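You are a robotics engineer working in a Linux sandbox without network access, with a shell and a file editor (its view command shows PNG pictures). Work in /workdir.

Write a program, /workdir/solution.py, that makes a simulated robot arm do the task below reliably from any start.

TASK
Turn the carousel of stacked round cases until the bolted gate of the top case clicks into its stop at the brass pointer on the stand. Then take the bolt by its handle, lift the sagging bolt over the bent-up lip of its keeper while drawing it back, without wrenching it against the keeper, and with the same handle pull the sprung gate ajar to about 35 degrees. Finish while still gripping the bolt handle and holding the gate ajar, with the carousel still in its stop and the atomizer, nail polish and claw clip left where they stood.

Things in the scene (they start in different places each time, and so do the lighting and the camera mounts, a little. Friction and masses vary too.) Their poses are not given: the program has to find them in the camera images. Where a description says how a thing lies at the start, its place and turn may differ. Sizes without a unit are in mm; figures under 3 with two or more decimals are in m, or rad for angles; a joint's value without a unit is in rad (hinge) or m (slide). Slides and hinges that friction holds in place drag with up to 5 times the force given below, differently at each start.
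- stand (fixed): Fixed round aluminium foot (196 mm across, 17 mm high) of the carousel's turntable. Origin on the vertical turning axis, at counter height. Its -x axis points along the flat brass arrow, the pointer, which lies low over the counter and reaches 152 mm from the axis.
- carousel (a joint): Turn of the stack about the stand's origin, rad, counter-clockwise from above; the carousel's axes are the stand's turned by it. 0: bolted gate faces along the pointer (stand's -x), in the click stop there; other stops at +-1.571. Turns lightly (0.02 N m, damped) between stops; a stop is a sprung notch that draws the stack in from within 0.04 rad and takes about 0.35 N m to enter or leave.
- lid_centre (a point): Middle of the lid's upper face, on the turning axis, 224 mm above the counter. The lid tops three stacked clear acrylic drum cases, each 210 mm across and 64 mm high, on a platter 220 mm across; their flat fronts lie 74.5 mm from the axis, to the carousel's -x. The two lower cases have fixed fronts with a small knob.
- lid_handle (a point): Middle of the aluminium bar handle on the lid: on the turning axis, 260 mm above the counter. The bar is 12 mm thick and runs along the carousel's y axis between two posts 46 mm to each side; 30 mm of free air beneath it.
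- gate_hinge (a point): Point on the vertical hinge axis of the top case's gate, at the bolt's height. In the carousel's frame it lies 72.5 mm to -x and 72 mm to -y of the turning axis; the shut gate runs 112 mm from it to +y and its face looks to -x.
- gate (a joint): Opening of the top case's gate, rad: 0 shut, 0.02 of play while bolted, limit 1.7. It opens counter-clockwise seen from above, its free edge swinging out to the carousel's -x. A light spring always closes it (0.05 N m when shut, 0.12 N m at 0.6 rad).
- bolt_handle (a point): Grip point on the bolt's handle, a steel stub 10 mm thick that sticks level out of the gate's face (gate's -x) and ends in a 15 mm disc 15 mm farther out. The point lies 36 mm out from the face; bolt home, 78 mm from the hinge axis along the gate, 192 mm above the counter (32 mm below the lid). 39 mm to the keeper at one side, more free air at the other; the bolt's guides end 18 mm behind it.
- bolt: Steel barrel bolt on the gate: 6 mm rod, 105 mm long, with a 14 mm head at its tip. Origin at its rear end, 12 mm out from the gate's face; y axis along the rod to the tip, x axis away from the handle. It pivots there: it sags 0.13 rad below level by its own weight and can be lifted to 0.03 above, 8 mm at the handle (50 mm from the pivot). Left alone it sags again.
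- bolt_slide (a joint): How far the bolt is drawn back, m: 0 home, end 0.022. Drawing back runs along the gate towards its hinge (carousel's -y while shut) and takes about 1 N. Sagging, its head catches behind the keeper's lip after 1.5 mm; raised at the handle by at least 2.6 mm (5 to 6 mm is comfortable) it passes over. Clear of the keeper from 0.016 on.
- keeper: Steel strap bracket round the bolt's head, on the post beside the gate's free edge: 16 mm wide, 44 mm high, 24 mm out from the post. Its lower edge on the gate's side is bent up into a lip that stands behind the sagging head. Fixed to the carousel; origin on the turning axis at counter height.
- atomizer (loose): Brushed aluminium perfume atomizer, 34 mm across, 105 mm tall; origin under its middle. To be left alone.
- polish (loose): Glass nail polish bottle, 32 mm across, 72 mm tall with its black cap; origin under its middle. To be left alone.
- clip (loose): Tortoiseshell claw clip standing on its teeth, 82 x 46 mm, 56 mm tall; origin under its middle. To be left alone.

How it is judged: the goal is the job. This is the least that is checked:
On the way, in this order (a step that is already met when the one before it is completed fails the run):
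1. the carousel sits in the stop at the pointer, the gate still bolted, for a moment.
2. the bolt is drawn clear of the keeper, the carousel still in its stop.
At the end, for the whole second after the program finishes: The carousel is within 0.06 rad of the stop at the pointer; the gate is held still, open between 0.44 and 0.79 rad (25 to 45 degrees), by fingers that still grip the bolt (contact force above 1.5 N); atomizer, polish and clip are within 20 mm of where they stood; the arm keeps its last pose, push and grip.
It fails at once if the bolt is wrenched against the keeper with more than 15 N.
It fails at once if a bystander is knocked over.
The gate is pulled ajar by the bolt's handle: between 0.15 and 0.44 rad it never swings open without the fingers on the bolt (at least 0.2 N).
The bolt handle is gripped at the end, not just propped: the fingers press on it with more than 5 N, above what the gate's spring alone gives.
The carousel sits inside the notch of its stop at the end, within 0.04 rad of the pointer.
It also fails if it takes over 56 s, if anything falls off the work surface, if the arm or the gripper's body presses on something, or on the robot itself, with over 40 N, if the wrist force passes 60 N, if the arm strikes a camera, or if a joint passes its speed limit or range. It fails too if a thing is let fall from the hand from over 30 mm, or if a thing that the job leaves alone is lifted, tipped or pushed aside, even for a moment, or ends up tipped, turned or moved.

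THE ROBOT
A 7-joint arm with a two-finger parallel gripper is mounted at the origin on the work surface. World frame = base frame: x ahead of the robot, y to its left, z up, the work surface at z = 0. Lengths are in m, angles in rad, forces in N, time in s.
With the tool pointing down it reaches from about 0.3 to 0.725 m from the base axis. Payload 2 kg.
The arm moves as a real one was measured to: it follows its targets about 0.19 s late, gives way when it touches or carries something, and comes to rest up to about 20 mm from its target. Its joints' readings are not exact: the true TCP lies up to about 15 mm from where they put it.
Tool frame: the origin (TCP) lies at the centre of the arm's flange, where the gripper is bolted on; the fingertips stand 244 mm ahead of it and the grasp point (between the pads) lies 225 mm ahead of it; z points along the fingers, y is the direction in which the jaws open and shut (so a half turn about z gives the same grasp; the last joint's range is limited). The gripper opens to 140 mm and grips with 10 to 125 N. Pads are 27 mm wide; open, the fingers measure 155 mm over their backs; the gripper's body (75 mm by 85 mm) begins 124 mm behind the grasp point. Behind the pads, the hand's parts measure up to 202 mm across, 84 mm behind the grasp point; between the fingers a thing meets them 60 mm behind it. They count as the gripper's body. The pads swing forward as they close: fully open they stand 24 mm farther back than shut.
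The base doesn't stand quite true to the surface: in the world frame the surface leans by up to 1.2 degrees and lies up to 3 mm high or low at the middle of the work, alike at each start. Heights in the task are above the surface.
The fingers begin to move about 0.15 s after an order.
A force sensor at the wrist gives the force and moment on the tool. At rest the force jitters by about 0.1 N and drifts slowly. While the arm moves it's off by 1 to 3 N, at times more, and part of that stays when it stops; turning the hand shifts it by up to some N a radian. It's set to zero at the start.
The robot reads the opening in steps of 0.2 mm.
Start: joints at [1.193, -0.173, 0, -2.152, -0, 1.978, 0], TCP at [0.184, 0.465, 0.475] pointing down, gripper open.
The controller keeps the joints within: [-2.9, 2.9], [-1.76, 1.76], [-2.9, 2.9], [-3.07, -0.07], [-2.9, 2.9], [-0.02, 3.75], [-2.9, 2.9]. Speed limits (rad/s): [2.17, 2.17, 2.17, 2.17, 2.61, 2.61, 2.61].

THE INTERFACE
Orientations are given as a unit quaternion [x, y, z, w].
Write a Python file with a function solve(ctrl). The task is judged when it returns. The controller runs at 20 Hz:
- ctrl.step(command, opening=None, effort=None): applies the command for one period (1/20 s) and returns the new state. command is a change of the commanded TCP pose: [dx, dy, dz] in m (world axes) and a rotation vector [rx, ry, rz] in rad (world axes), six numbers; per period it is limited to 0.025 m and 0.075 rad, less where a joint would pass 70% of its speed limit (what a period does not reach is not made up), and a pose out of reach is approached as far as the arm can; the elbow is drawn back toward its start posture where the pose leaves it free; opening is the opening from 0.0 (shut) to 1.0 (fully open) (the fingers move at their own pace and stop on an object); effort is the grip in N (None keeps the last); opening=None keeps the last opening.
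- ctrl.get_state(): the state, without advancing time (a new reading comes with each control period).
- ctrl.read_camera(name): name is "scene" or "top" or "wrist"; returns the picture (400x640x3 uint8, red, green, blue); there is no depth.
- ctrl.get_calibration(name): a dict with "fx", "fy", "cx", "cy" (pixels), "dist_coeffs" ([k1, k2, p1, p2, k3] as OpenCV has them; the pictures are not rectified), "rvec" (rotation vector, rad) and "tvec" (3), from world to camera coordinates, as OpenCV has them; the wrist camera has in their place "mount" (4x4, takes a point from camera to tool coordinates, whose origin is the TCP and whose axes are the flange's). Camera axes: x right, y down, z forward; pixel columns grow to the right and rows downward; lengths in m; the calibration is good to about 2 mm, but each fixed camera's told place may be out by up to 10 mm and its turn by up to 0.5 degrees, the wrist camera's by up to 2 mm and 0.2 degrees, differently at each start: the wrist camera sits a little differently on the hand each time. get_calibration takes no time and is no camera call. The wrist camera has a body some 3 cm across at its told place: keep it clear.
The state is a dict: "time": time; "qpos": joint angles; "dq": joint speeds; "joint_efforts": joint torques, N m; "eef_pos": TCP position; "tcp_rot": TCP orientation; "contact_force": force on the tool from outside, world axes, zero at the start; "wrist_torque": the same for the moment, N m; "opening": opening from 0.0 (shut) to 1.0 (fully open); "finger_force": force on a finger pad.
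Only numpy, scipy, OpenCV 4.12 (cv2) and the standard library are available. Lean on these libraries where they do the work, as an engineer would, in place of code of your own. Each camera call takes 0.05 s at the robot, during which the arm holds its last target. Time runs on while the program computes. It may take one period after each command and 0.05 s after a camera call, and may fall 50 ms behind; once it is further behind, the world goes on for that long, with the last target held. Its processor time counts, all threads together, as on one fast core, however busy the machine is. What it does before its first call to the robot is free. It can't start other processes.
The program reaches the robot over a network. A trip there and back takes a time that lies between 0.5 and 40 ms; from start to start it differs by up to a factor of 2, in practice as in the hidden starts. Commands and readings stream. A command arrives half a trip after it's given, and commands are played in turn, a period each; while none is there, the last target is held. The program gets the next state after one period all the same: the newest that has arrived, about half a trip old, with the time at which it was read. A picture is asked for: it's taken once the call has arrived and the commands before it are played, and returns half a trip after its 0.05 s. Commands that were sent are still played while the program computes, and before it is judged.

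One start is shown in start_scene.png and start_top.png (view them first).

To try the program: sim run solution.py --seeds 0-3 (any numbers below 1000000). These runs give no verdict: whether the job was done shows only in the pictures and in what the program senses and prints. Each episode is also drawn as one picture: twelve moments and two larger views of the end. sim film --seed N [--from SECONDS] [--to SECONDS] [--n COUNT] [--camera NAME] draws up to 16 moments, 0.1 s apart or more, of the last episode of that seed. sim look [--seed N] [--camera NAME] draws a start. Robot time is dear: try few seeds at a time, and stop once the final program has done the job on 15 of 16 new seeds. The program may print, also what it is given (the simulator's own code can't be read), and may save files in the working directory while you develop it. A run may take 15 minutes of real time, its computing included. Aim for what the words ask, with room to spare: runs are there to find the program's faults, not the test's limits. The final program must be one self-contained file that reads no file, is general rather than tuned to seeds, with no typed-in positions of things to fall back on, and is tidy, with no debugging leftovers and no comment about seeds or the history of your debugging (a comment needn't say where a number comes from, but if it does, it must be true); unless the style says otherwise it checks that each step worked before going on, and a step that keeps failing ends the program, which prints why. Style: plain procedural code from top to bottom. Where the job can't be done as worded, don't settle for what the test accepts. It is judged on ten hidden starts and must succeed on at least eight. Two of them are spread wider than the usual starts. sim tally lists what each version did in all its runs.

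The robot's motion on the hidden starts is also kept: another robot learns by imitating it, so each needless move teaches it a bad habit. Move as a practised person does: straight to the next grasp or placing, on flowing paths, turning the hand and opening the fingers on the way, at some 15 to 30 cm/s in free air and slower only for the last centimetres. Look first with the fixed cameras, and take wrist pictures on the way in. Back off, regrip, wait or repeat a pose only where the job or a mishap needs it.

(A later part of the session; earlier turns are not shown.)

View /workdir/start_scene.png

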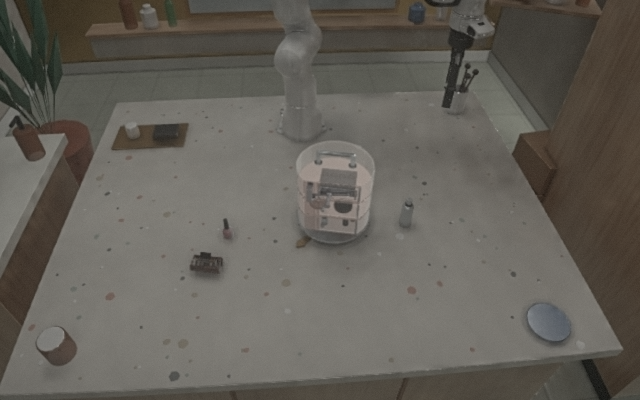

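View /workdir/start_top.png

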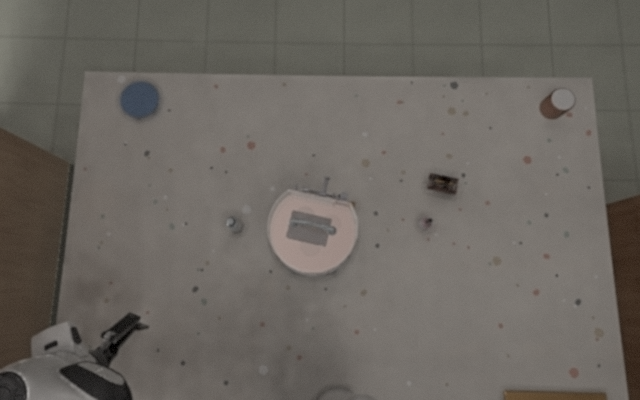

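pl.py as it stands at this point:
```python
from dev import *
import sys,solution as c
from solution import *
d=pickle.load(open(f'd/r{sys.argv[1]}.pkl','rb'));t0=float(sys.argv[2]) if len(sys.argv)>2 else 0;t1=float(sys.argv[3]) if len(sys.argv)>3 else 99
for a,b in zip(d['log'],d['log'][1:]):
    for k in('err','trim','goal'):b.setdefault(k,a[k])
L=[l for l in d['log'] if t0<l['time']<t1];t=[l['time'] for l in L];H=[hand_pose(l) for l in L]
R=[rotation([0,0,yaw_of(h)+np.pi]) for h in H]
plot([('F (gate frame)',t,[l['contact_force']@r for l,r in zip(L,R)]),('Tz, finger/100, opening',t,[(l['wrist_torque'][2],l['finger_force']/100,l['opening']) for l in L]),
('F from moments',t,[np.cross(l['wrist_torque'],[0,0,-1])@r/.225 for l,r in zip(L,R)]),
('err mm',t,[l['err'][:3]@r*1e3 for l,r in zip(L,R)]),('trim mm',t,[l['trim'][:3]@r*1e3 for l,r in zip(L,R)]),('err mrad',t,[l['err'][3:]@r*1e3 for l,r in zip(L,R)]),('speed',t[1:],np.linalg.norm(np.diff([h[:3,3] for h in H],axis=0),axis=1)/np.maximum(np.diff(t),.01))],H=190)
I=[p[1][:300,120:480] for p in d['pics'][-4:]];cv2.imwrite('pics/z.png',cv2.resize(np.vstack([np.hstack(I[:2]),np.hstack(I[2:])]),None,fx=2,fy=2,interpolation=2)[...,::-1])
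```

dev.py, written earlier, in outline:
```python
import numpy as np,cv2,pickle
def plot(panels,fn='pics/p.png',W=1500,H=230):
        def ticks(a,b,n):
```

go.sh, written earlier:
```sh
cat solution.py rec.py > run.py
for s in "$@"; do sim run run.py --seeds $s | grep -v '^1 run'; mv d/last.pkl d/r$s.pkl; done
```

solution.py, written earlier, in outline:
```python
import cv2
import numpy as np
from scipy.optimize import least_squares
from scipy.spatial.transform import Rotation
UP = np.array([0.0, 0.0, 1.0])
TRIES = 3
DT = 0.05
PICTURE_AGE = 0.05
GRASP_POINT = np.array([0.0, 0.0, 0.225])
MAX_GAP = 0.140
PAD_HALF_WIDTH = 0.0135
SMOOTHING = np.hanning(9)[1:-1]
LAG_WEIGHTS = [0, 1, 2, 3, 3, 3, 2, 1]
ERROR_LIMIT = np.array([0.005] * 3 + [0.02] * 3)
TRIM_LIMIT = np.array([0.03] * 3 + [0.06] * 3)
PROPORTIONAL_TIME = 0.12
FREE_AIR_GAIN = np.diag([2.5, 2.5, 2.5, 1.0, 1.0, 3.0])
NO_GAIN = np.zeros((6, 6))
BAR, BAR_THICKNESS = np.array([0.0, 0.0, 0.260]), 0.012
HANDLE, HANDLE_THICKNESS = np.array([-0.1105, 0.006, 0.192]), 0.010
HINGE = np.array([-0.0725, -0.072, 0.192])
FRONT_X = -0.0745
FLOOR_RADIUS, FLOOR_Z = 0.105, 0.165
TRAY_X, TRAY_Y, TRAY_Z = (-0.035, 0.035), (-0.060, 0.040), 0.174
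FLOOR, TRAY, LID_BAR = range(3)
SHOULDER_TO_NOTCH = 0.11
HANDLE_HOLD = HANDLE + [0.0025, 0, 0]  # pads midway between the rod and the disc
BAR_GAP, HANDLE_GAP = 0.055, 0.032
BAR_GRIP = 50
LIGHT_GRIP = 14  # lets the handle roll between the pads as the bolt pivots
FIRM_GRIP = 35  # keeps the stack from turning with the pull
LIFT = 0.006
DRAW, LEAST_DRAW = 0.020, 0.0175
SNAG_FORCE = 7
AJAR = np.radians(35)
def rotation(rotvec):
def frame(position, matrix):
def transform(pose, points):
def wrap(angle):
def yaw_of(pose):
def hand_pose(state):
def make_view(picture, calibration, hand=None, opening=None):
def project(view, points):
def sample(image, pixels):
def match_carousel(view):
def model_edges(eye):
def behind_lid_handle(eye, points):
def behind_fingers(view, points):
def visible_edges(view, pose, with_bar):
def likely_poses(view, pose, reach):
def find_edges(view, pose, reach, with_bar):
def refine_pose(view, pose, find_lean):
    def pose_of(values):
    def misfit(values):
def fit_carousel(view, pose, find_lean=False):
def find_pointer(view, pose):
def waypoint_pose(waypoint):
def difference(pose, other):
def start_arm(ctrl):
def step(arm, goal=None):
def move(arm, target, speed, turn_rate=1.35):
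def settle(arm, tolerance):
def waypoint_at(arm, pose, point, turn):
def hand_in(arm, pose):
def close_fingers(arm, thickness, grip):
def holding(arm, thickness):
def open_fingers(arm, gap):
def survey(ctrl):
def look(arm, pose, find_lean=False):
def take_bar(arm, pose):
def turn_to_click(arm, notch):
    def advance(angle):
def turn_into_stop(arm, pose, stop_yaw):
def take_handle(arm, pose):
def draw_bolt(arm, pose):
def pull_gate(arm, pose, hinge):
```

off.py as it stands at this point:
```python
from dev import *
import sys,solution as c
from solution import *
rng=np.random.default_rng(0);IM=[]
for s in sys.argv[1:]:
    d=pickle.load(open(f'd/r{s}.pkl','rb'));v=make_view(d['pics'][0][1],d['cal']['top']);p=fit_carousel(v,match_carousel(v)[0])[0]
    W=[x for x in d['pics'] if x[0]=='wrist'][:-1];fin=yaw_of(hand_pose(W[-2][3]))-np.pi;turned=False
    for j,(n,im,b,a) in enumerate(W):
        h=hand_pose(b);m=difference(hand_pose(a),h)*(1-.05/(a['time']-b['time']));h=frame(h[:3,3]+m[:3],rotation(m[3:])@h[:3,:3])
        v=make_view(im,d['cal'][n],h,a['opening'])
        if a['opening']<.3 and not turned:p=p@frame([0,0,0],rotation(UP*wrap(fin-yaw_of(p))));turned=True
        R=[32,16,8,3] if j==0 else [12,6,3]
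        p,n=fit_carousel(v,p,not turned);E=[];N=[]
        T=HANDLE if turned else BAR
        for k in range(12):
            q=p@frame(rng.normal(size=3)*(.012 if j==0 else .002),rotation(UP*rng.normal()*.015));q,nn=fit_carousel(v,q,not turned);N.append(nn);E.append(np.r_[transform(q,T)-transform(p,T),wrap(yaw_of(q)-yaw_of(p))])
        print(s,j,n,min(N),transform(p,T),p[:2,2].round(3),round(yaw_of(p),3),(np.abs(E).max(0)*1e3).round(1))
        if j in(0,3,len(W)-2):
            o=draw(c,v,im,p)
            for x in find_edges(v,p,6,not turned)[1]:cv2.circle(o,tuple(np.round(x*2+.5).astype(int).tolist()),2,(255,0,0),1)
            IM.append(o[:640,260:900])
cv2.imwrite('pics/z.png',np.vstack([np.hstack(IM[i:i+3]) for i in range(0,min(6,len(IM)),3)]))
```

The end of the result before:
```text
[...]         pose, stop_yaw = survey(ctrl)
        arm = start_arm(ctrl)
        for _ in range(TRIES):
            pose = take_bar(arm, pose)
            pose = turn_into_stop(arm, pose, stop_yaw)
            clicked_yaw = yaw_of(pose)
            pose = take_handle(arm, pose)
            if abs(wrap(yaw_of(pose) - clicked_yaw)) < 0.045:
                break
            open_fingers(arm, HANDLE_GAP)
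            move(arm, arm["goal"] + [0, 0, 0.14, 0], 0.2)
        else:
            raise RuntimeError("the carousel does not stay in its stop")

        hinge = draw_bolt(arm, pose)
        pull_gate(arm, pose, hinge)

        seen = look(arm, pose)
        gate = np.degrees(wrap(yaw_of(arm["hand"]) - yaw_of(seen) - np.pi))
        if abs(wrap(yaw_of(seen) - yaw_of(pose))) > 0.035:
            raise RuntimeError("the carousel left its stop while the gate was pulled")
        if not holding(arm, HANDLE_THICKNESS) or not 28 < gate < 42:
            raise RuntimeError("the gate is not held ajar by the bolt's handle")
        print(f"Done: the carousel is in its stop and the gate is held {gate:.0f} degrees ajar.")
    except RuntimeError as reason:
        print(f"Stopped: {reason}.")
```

```bash
cd /workdir; sim run solution.py --seeds 1000-1007
```

```text
seed 1000: ran (16.64 s, 0.07 s of it while the program computed)
  peaks (forces smoothed over 0.04 s; joint_speed as a share of its limit): {'wrist_N': 7.88, 'joint_speed': 0.45}
  printed:
    Done: the carousel is in its stop and the gate is held 34 degrees ajar.
seed 1001: ran (15.8 s, 0.07 s of it while the program computed)
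  peaks (forces smoothed over 0.04 s; joint_speed as a share of its limit): {'wrist_N': 7.58, 'joint_speed': 0.46}
  printed:
    Done: the carousel is in its stop and the gate is held 34 degrees ajar.
seed 1002: ran (16.32 s, 0.07 s of it while the program computed)
  peaks (forces smoothed over 0.04 s; joint_speed as a share of its limit): {'wrist_N': 6.93, 'joint_speed': 0.45}
  printed:
    Done: the carousel is in its stop and the gate is held 34 degrees ajar.
seed 1003: ran (17.58 s, 0.06 s of it while the program computed)
  peaks (forces smoothed over 0.04 s; joint_speed as a share of its limit): {'wrist_N': 7.35, 'joint_speed': 0.47}
  printed:
    Done: the carousel is in its stop and the gate is held 34 degrees ajar.
seed 1004: ran (16.7 s, 0.07 s of it while the program computed)
  peaks (forces smoothed over 0.04 s; joint_speed as a share of its limit): {'wrist_N': 8.19, 'joint_speed': 0.46}
  printed:
    Done: the carousel is in its stop and the gate is held 34 degrees ajar.
seed 1005: ran (16.24 s, 0.06 s of it while the program computed)
  peaks (forces smoothed over 0.04 s; joint_speed as a share of its limit): {'wrist_N': 8.25, 'joint_speed': 0.46}
  printed:
    Done: the carousel is in its stop and the gate is held 34 degrees ajar.
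seed 1006: ran (16.65 s, 0.08 s of it while the program computed)
  peaks (forces smoothed over 0.04 s; joint_speed as a share of its limit): {'wrist_N': 8.15, 'joint_speed': 0.45}
  printed:
    Done: the carousel is in its stop and the gate is held 34 degrees ajar.
seed 1007: ran (16.05 s, 0.07 s of it while the program computed)
  peaks (forces smoothed over 0.04 s; joint_speed as a share of its limit): {'wrist_N': 10.09, 'joint_speed': 0.46}
  printed:
    Done: the carousel is in its stop and the gate is held 34 degrees ajar.
seed 1000 drawn, picture: /workdir/pics/film_43_1000.png
seed 1001 drawn, picture: /workdir/pics/film_43_1001.png
seed 1002 drawn, picture: /workdir/pics/film_43_1002.png
seed 1003 drawn, picture: /workdir/pics/film_43_1003.png
seed 1004 drawn, picture: /workdir/pics/film_43_1004.png
seed 1005 drawn, picture: /workdir/pics/film_43_1005.png
seed 1006 drawn, picture: /workdir/pics/film_43_1006.png
seed 1007 drawn, picture: /workdir/pics/film_43_1007.png
8 run
```

View /workdir/pics/film_43_1003.png

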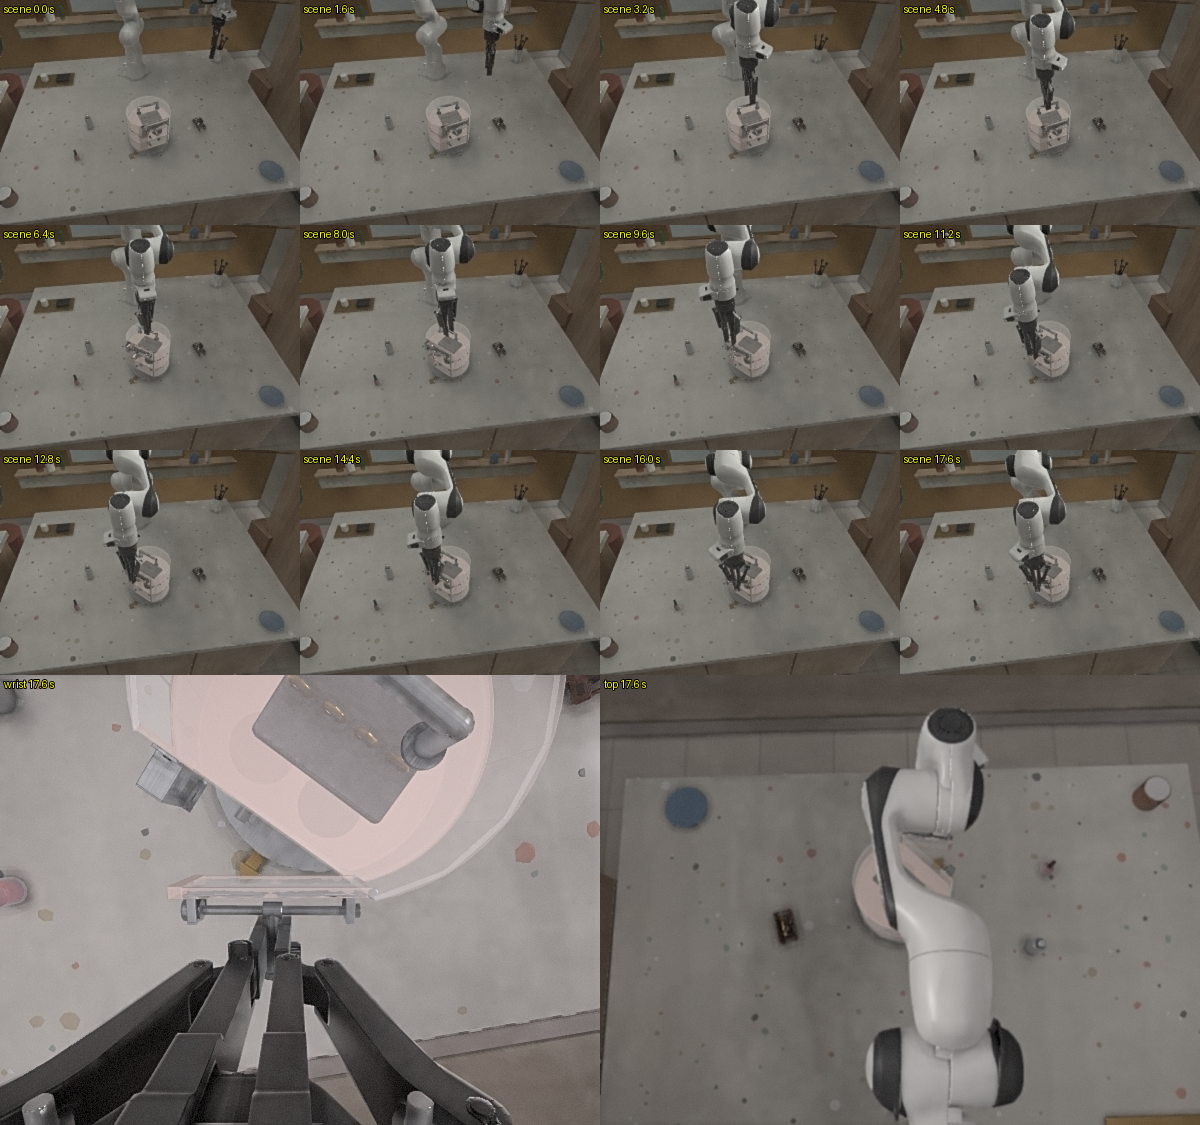

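```bash
cd /workdir; sim run solution.py --seeds 1008-1015 | grep -v -e drawn -e printed; python3 -c "
import cv2,glob,numpy as np
I=[cv2.imread(glob.glob(f'pics/film_*_{s}.png')[0])[675:1025,70:520] for s in range(1000,1016)]
cv2.imwrite('pics/z.png',np.vstack([np.hstack(I[i:i+4]) for i in range(0,16,4)]))"; sim tally | tail -30
```

View /workdir/pics/z.png

```text
seed 1008: ran (16.58 s, 0.07 s of it while the program computed)
  peaks (forces smoothed over 0.04 s; joint_speed as a share of its limit): {'wrist_N': 7.67, 'joint_speed': 0.46}
    Done: the carousel is in its stop and the gate is held 34 degrees ajar.
seed 1009: ran (16.4 s, 0.07 s of it while the program computed)
  peaks (forces smoothed over 0.04 s; joint_speed as a share of its limit): {'wrist_N': 8.25, 'joint_speed': 0.45}
    Stopped: the carousel left its stop while the gate was pulled.
seed 1010: ran (16.82 s, 0.08 s of it while the program computed)
  peaks (forces smoothed over 0.04 s; joint_speed as a share of its limit): {'wrist_N': 7.91, 'joint_speed': 0.45}
    Done: the carousel is in its stop and the gate is held 34 degrees ajar.
seed 1011: ran (15.89 s, 0.07 s of it while the program computed)
  peaks (forces smoothed over 0.04 s; joint_speed as a share of its limit): {'wrist_N': 7.02, 'joint_speed': 0.45}
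    Done: the carousel is in its stop and the gate is held 34 degrees ajar.
seed 1012: ran (15.32 s, 0.09 s of it while the program computed)
  peaks (forces smoothed over 0.04 s; joint_speed as a share of its limit): {'wrist_N': 7.75, 'joint_speed': 0.46}
    Done: the carousel is in its stop and the gate is held 34 degrees ajar.
seed 1013: ran (16.39 s, 0.07 s of it while the program computed)
  peaks (forces smoothed over 0.04 s; joint_speed as a share of its limit): {'wrist_N': 8.38, 'joint_speed': 0.47}
    Done: the carousel is in its stop and the gate is held 34 degrees ajar.
seed 1014: ran (16.52 s, 0.08 s of it while the program computed)
  peaks (forces smoothed over 0.04 s; joint_speed as a share of its limit): {'wrist_N': 8.91, 'joint_speed': 0.46}
    Stopped: the carousel left its stop while the gate was pulled.
seed 1015: ran (15.98 s, 0.07 s of it while the program computed)
  peaks (forces smoothed over 0.04 s; joint_speed as a share of its limit): {'wrist_N': 7.39, 'joint_speed': 0.46}
    Done: the carousel is in its stop and the gate is held 34 degrees ajar.
8 run
version 1, grab.py: 2 runs, on seeds 0-1; peak wrist force 0 N, highest fall 0 mm, largest shift of a thing to be left alone 0 mm
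version 2, grab.py: 14 runs, on seeds 2-15; peak wrist force 0 N, highest fall 0 mm, largest shift of a thing to be left alone 0 mm
version 3, ex1.py: 2 runs, on seeds 2,5; peak wrist force 28 N, highest fall 0 mm, largest shift of a thing to be left alone 0 mm
version 4, ex2.py: 2 runs, on seeds 3,6; peak wrist force 9 N, highest fall 0 mm, largest shift of a thing to be left alone 0 mm
version 5, run.py: 2 runs, on seeds 3,6; peak wrist force 7 N, highest fall 0 mm, largest shift of a thing to be left alone 0 mm
version 6, run.py: 4 runs, on seeds 0,5,7,13; peak wrist force 8 N, highest fall 0 mm, largest shift of a thing to be left alone 0 mm
version 7, run.py: 6 runs, on seeds 1,4,8-9,11-12; peak wrist force 9 N, highest fall 0 mm, largest shift of a thing to be left alone 0 mm
version 8, fault.py: 1 runs, on seeds 14; peak wrist force 12 N, highest fall 0 mm, largest shift of a thing to be left alone 0 mm
version 9, run.py: 2 runs, on seeds 2,15; peak wrist force 10 N, highest fall 0 mm, largest shift of a thing to be left alone 0 mm
version 10, solution.py as it stands: 16 runs, on seeds 1000-1015; peak wrist force 10 N, highest fall 0 mm, largest shift of a thing to be left alone 0 mm
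```

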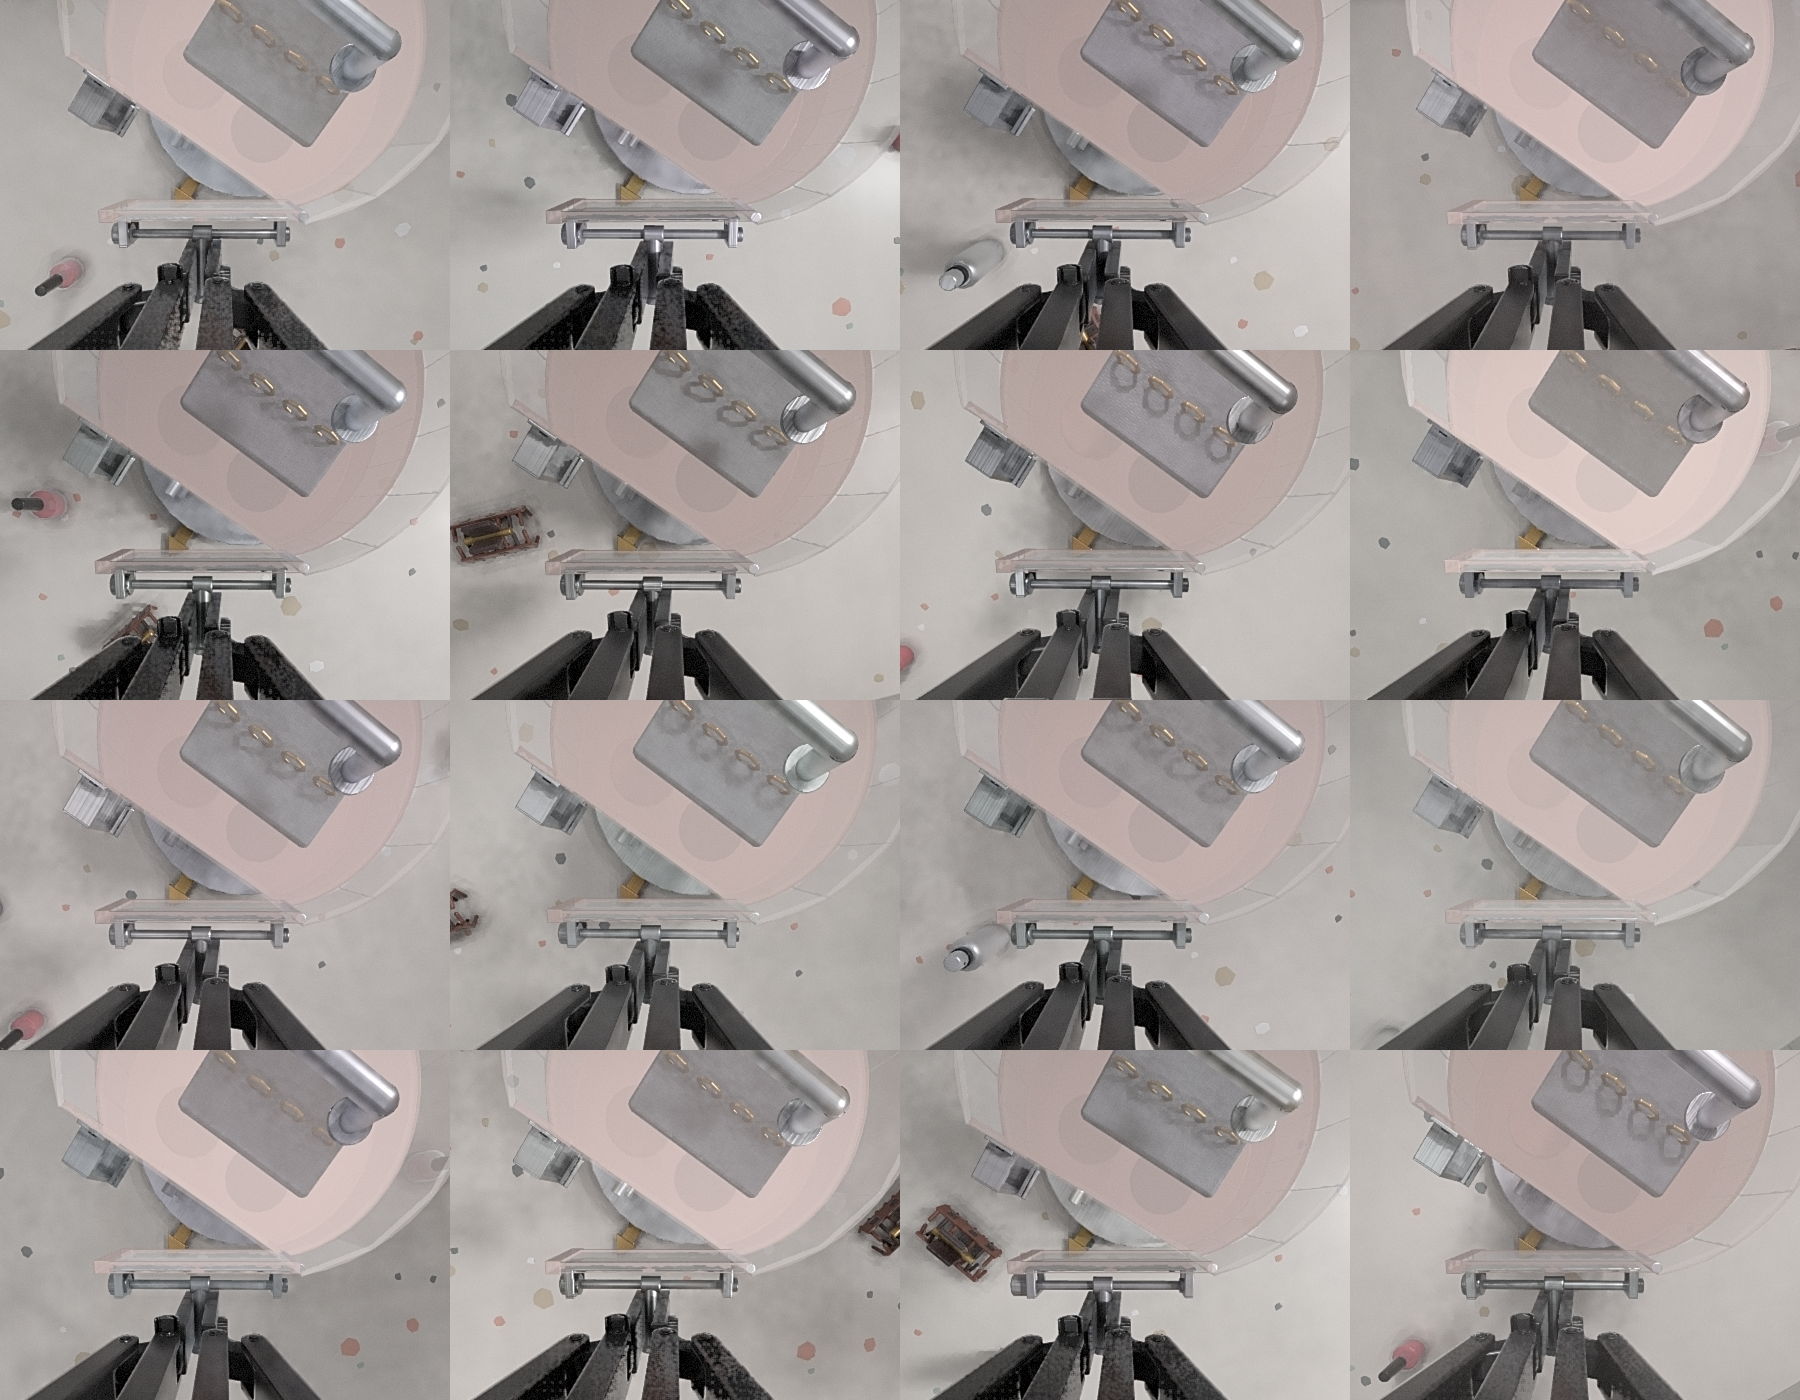

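```bash
cd /workdir; sh go.sh 1009 1014; export OPENBLAS_NUM_THREADS=1; sed -i 's/if j in(0,3,len(W)-2)/if j in(3,4,5)/' off.py; python3 off.py 1009 1014; python3 pl.py 1014 9
```

View /workdir/pics/z.png

```text
seed 1009: ran (17.46 s, 0.07 s of it while the program computed)
  peaks (forces smoothed over 0.04 s; joint_speed as a share of its limit): {'wrist_N': 8.25, 'joint_speed': 0.45}
  printed:
    xy [0.47 0.05] turn -1.07 ptr 2.019 click 2.004 t 4.1-7.2
    grip [ 0.  -2.2  0.2] drawn [ -1.2 -18.9   6. ] t 11.1-13.2
    Stopped: the carousel left its stop while the gate was pulled.
    3.124/65 3.099/59 3.090/71 3.091/70 2.006/51 2.011/38 2.009/35 2.047/31
seed 1009 drawn, picture: /workdir/pics/film_52_1009.png
seed 1014: ran (17.57 s, 0.08 s of it while the program computed)
  peaks (forces smoothed over 0.04 s; joint_speed as a share of its limit): {'wrist_N': 8.91, 'joint_speed': 0.46}
  printed:
    xy [ 0.48 -0.01] turn -0.89 ptr 2.070 click 2.076 t 4.4-7.2
    grip [ 0.5 -2.5 -0. ] drawn [ -0.6 -18.7   5.9] t 11.1-13.3
    Stopped: the carousel left its stop while the gate was pulled.
    2.993/64 2.956/55 2.963/66 2.955/66 2.080/53 2.087/35 2.106/33 2.153/29
seed 1014 drawn, picture: /workdir/pics/film_53_1014.png
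1009 0 71 71 [0.4642 0.0585 0.2679] [-0.017  0.012] 3.09 [0.  0.7 0.3 0.9]
1009 1 70 70 [0.4646 0.0586 0.2672] [-0.017  0.015] 3.091 [0.  0.2 0.2 1.1]
1009 2 52 51 [ 0.503  -0.047   0.1994] [-0.017  0.015] 2.005 [0.1 0.1 0.2 1. ]
1009 3 38 38 [ 0.503  -0.0453  0.1997] [-0.017  0.015] 2.011 [0.1 0.  0.1 1.1]
1009 4 35 35 [ 0.5032 -0.0444  0.2002] [-0.017  0.015] 2.01 [0.1 0.  0.1 0.8]
1009 5 31 30 [ 0.5078 -0.0439  0.199 ] [-0.017  0.015] 2.047 [0.1 0.1 0.2 1.2]
1014 0 66 64 [ 0.4724 -0.0082  0.2683] [-0.004  0.029] 2.963 [0.1 0.3 0.3 2.8]
1014 1 66 66 [ 0.4681 -0.0059  0.269 ] [-0.043  0.034] 2.955 [0.1 0.2 0.2 0.8]
1014 2 53 52 [ 0.5174 -0.1083  0.2039] [-0.043  0.034] 2.08 [0.1 0.  0.1 1.2]
1014 3 36 35 [ 0.5176 -0.1069  0.203 ] [-0.043  0.034] 2.088 [0.1 0.  0.1 1. ]
1014 4 32 31 [ 0.5198 -0.1048  0.2048] [-0.043  0.034] 2.105 [0.1 0.1 0.1 0.8]
1014 5 29 28 [ 0.5251 -0.1031  0.2039] [-0.043  0.034] 2.152 [0.4 0.1 0.1 4.4]
```

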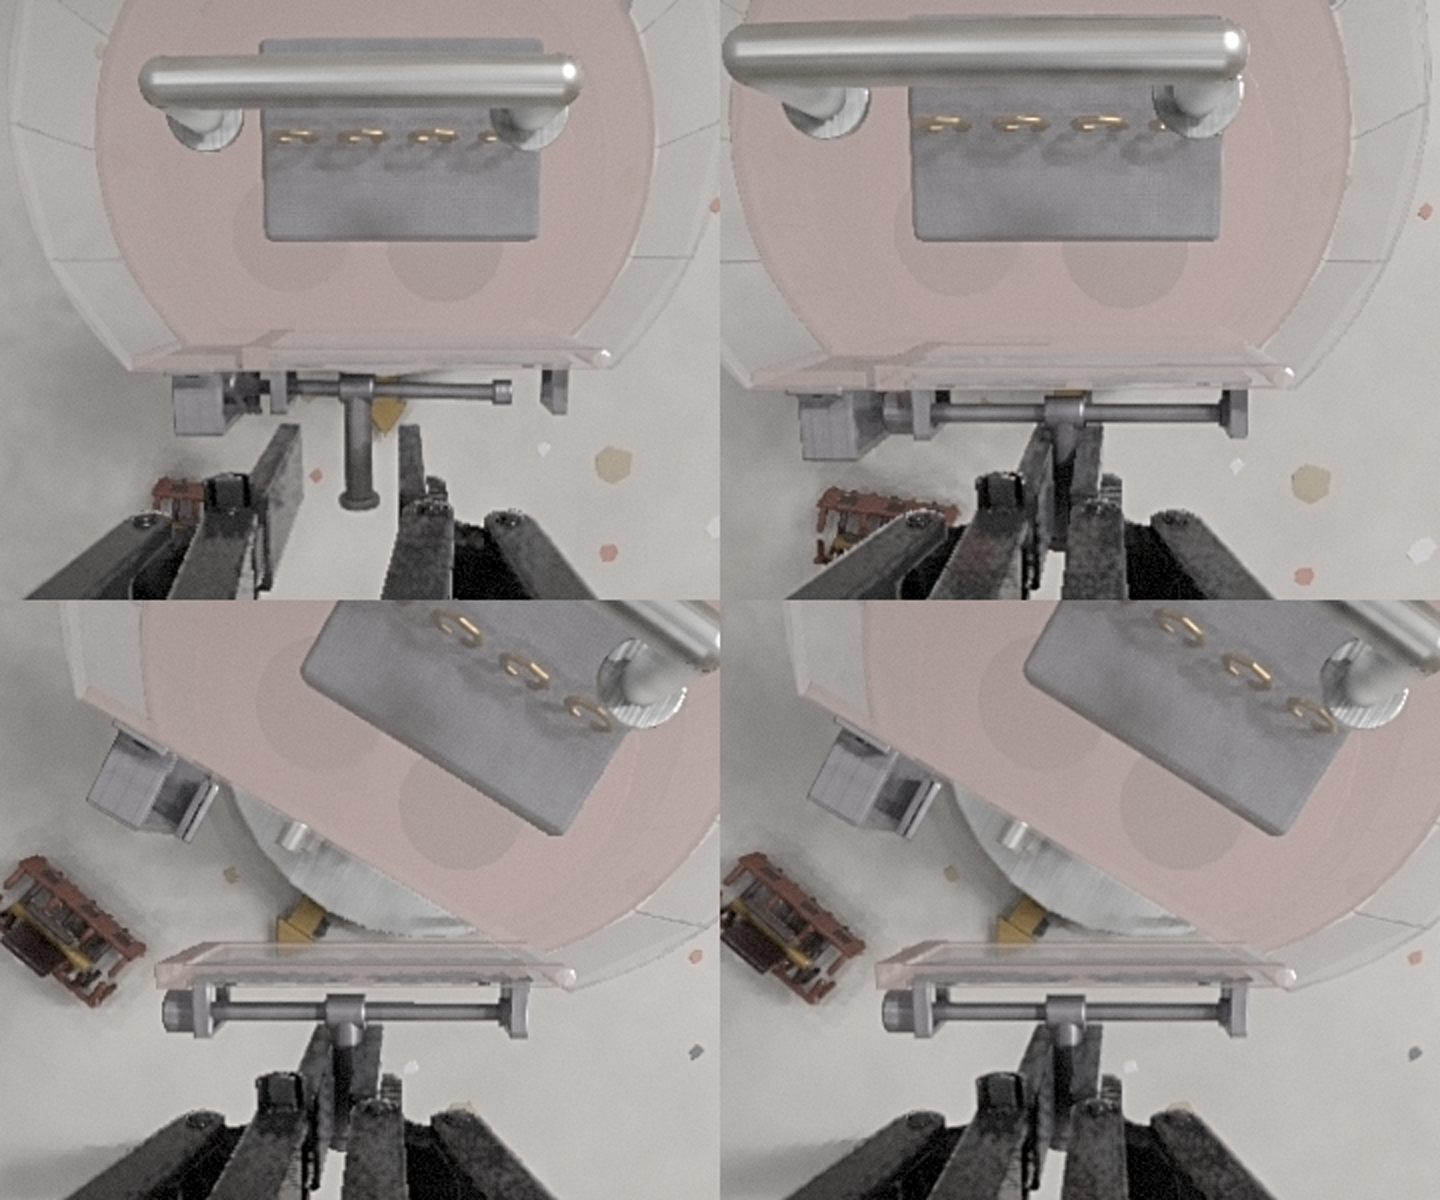

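```bash
cd /workdir; cat > m.py <<'E'
from dev import *
import sys
from solution import *
P=[]
for s in sys.argv[1:]:
    d=pickle.load(open(f'd/r{s}.pkl','rb'));L=d['log'];f=np.array([l['finger_force'] for l in L]);on=(np.where((f[1:]>9)&(f[:-1]<=9))[0]+1)[-1]
    F0=np.mean([l['contact_force'] for l in L[on-7:on-3]],0);T0=np.mean([l['wrist_torque'] for l in L[on-7:on-3]],0)
    h0=hand_pose(L[on+2]);c=h0[:3,3]-rotation(UP*(yaw_of(h0)+np.pi))@HANDLE_HOLD;L=L[on-6:];t=[l['time'] for l in L];A=[];B=[]
    for l in L:
        h=hand_pose(l);r=rotation(UP*(yaw_of(h)+np.pi));F=l['contact_force']-F0;T=l['wrist_torque']-T0;F2=np.cross(T,-UP)/.26
        A.append(np.r_[F@r,(F2@r)[:2]]);B.append([-T[2],-T[2]-np.cross(h[:3,3]-c,F)[2],-T[2]-np.cross(h[:3,3]-c,F2)[2]])
    P+=[(s+' F on tool',t,A),('own Tz; moment on carousel (F), (T)',t,B)]
    L=[l for l in d['log'] if l['finger_force']>9];dF=np.diff([l['contact_force'] for l in L][::6],axis=0)[:,:2];dT=np.cross(np.diff([l['wrist_torque'] for l in L][::6],axis=0),-UP)[:,:2];print((dT*dT).sum()/(dF*dT).sum())
plot(P,H=170)
E
python3 m.py 1009 1014 13 4 1
```

View /workdir/pics/p.png

```text
0.3536254261349709
0.4220447019261984
0.7974789242866936
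0.34007070983195153
0.350295309447837
```

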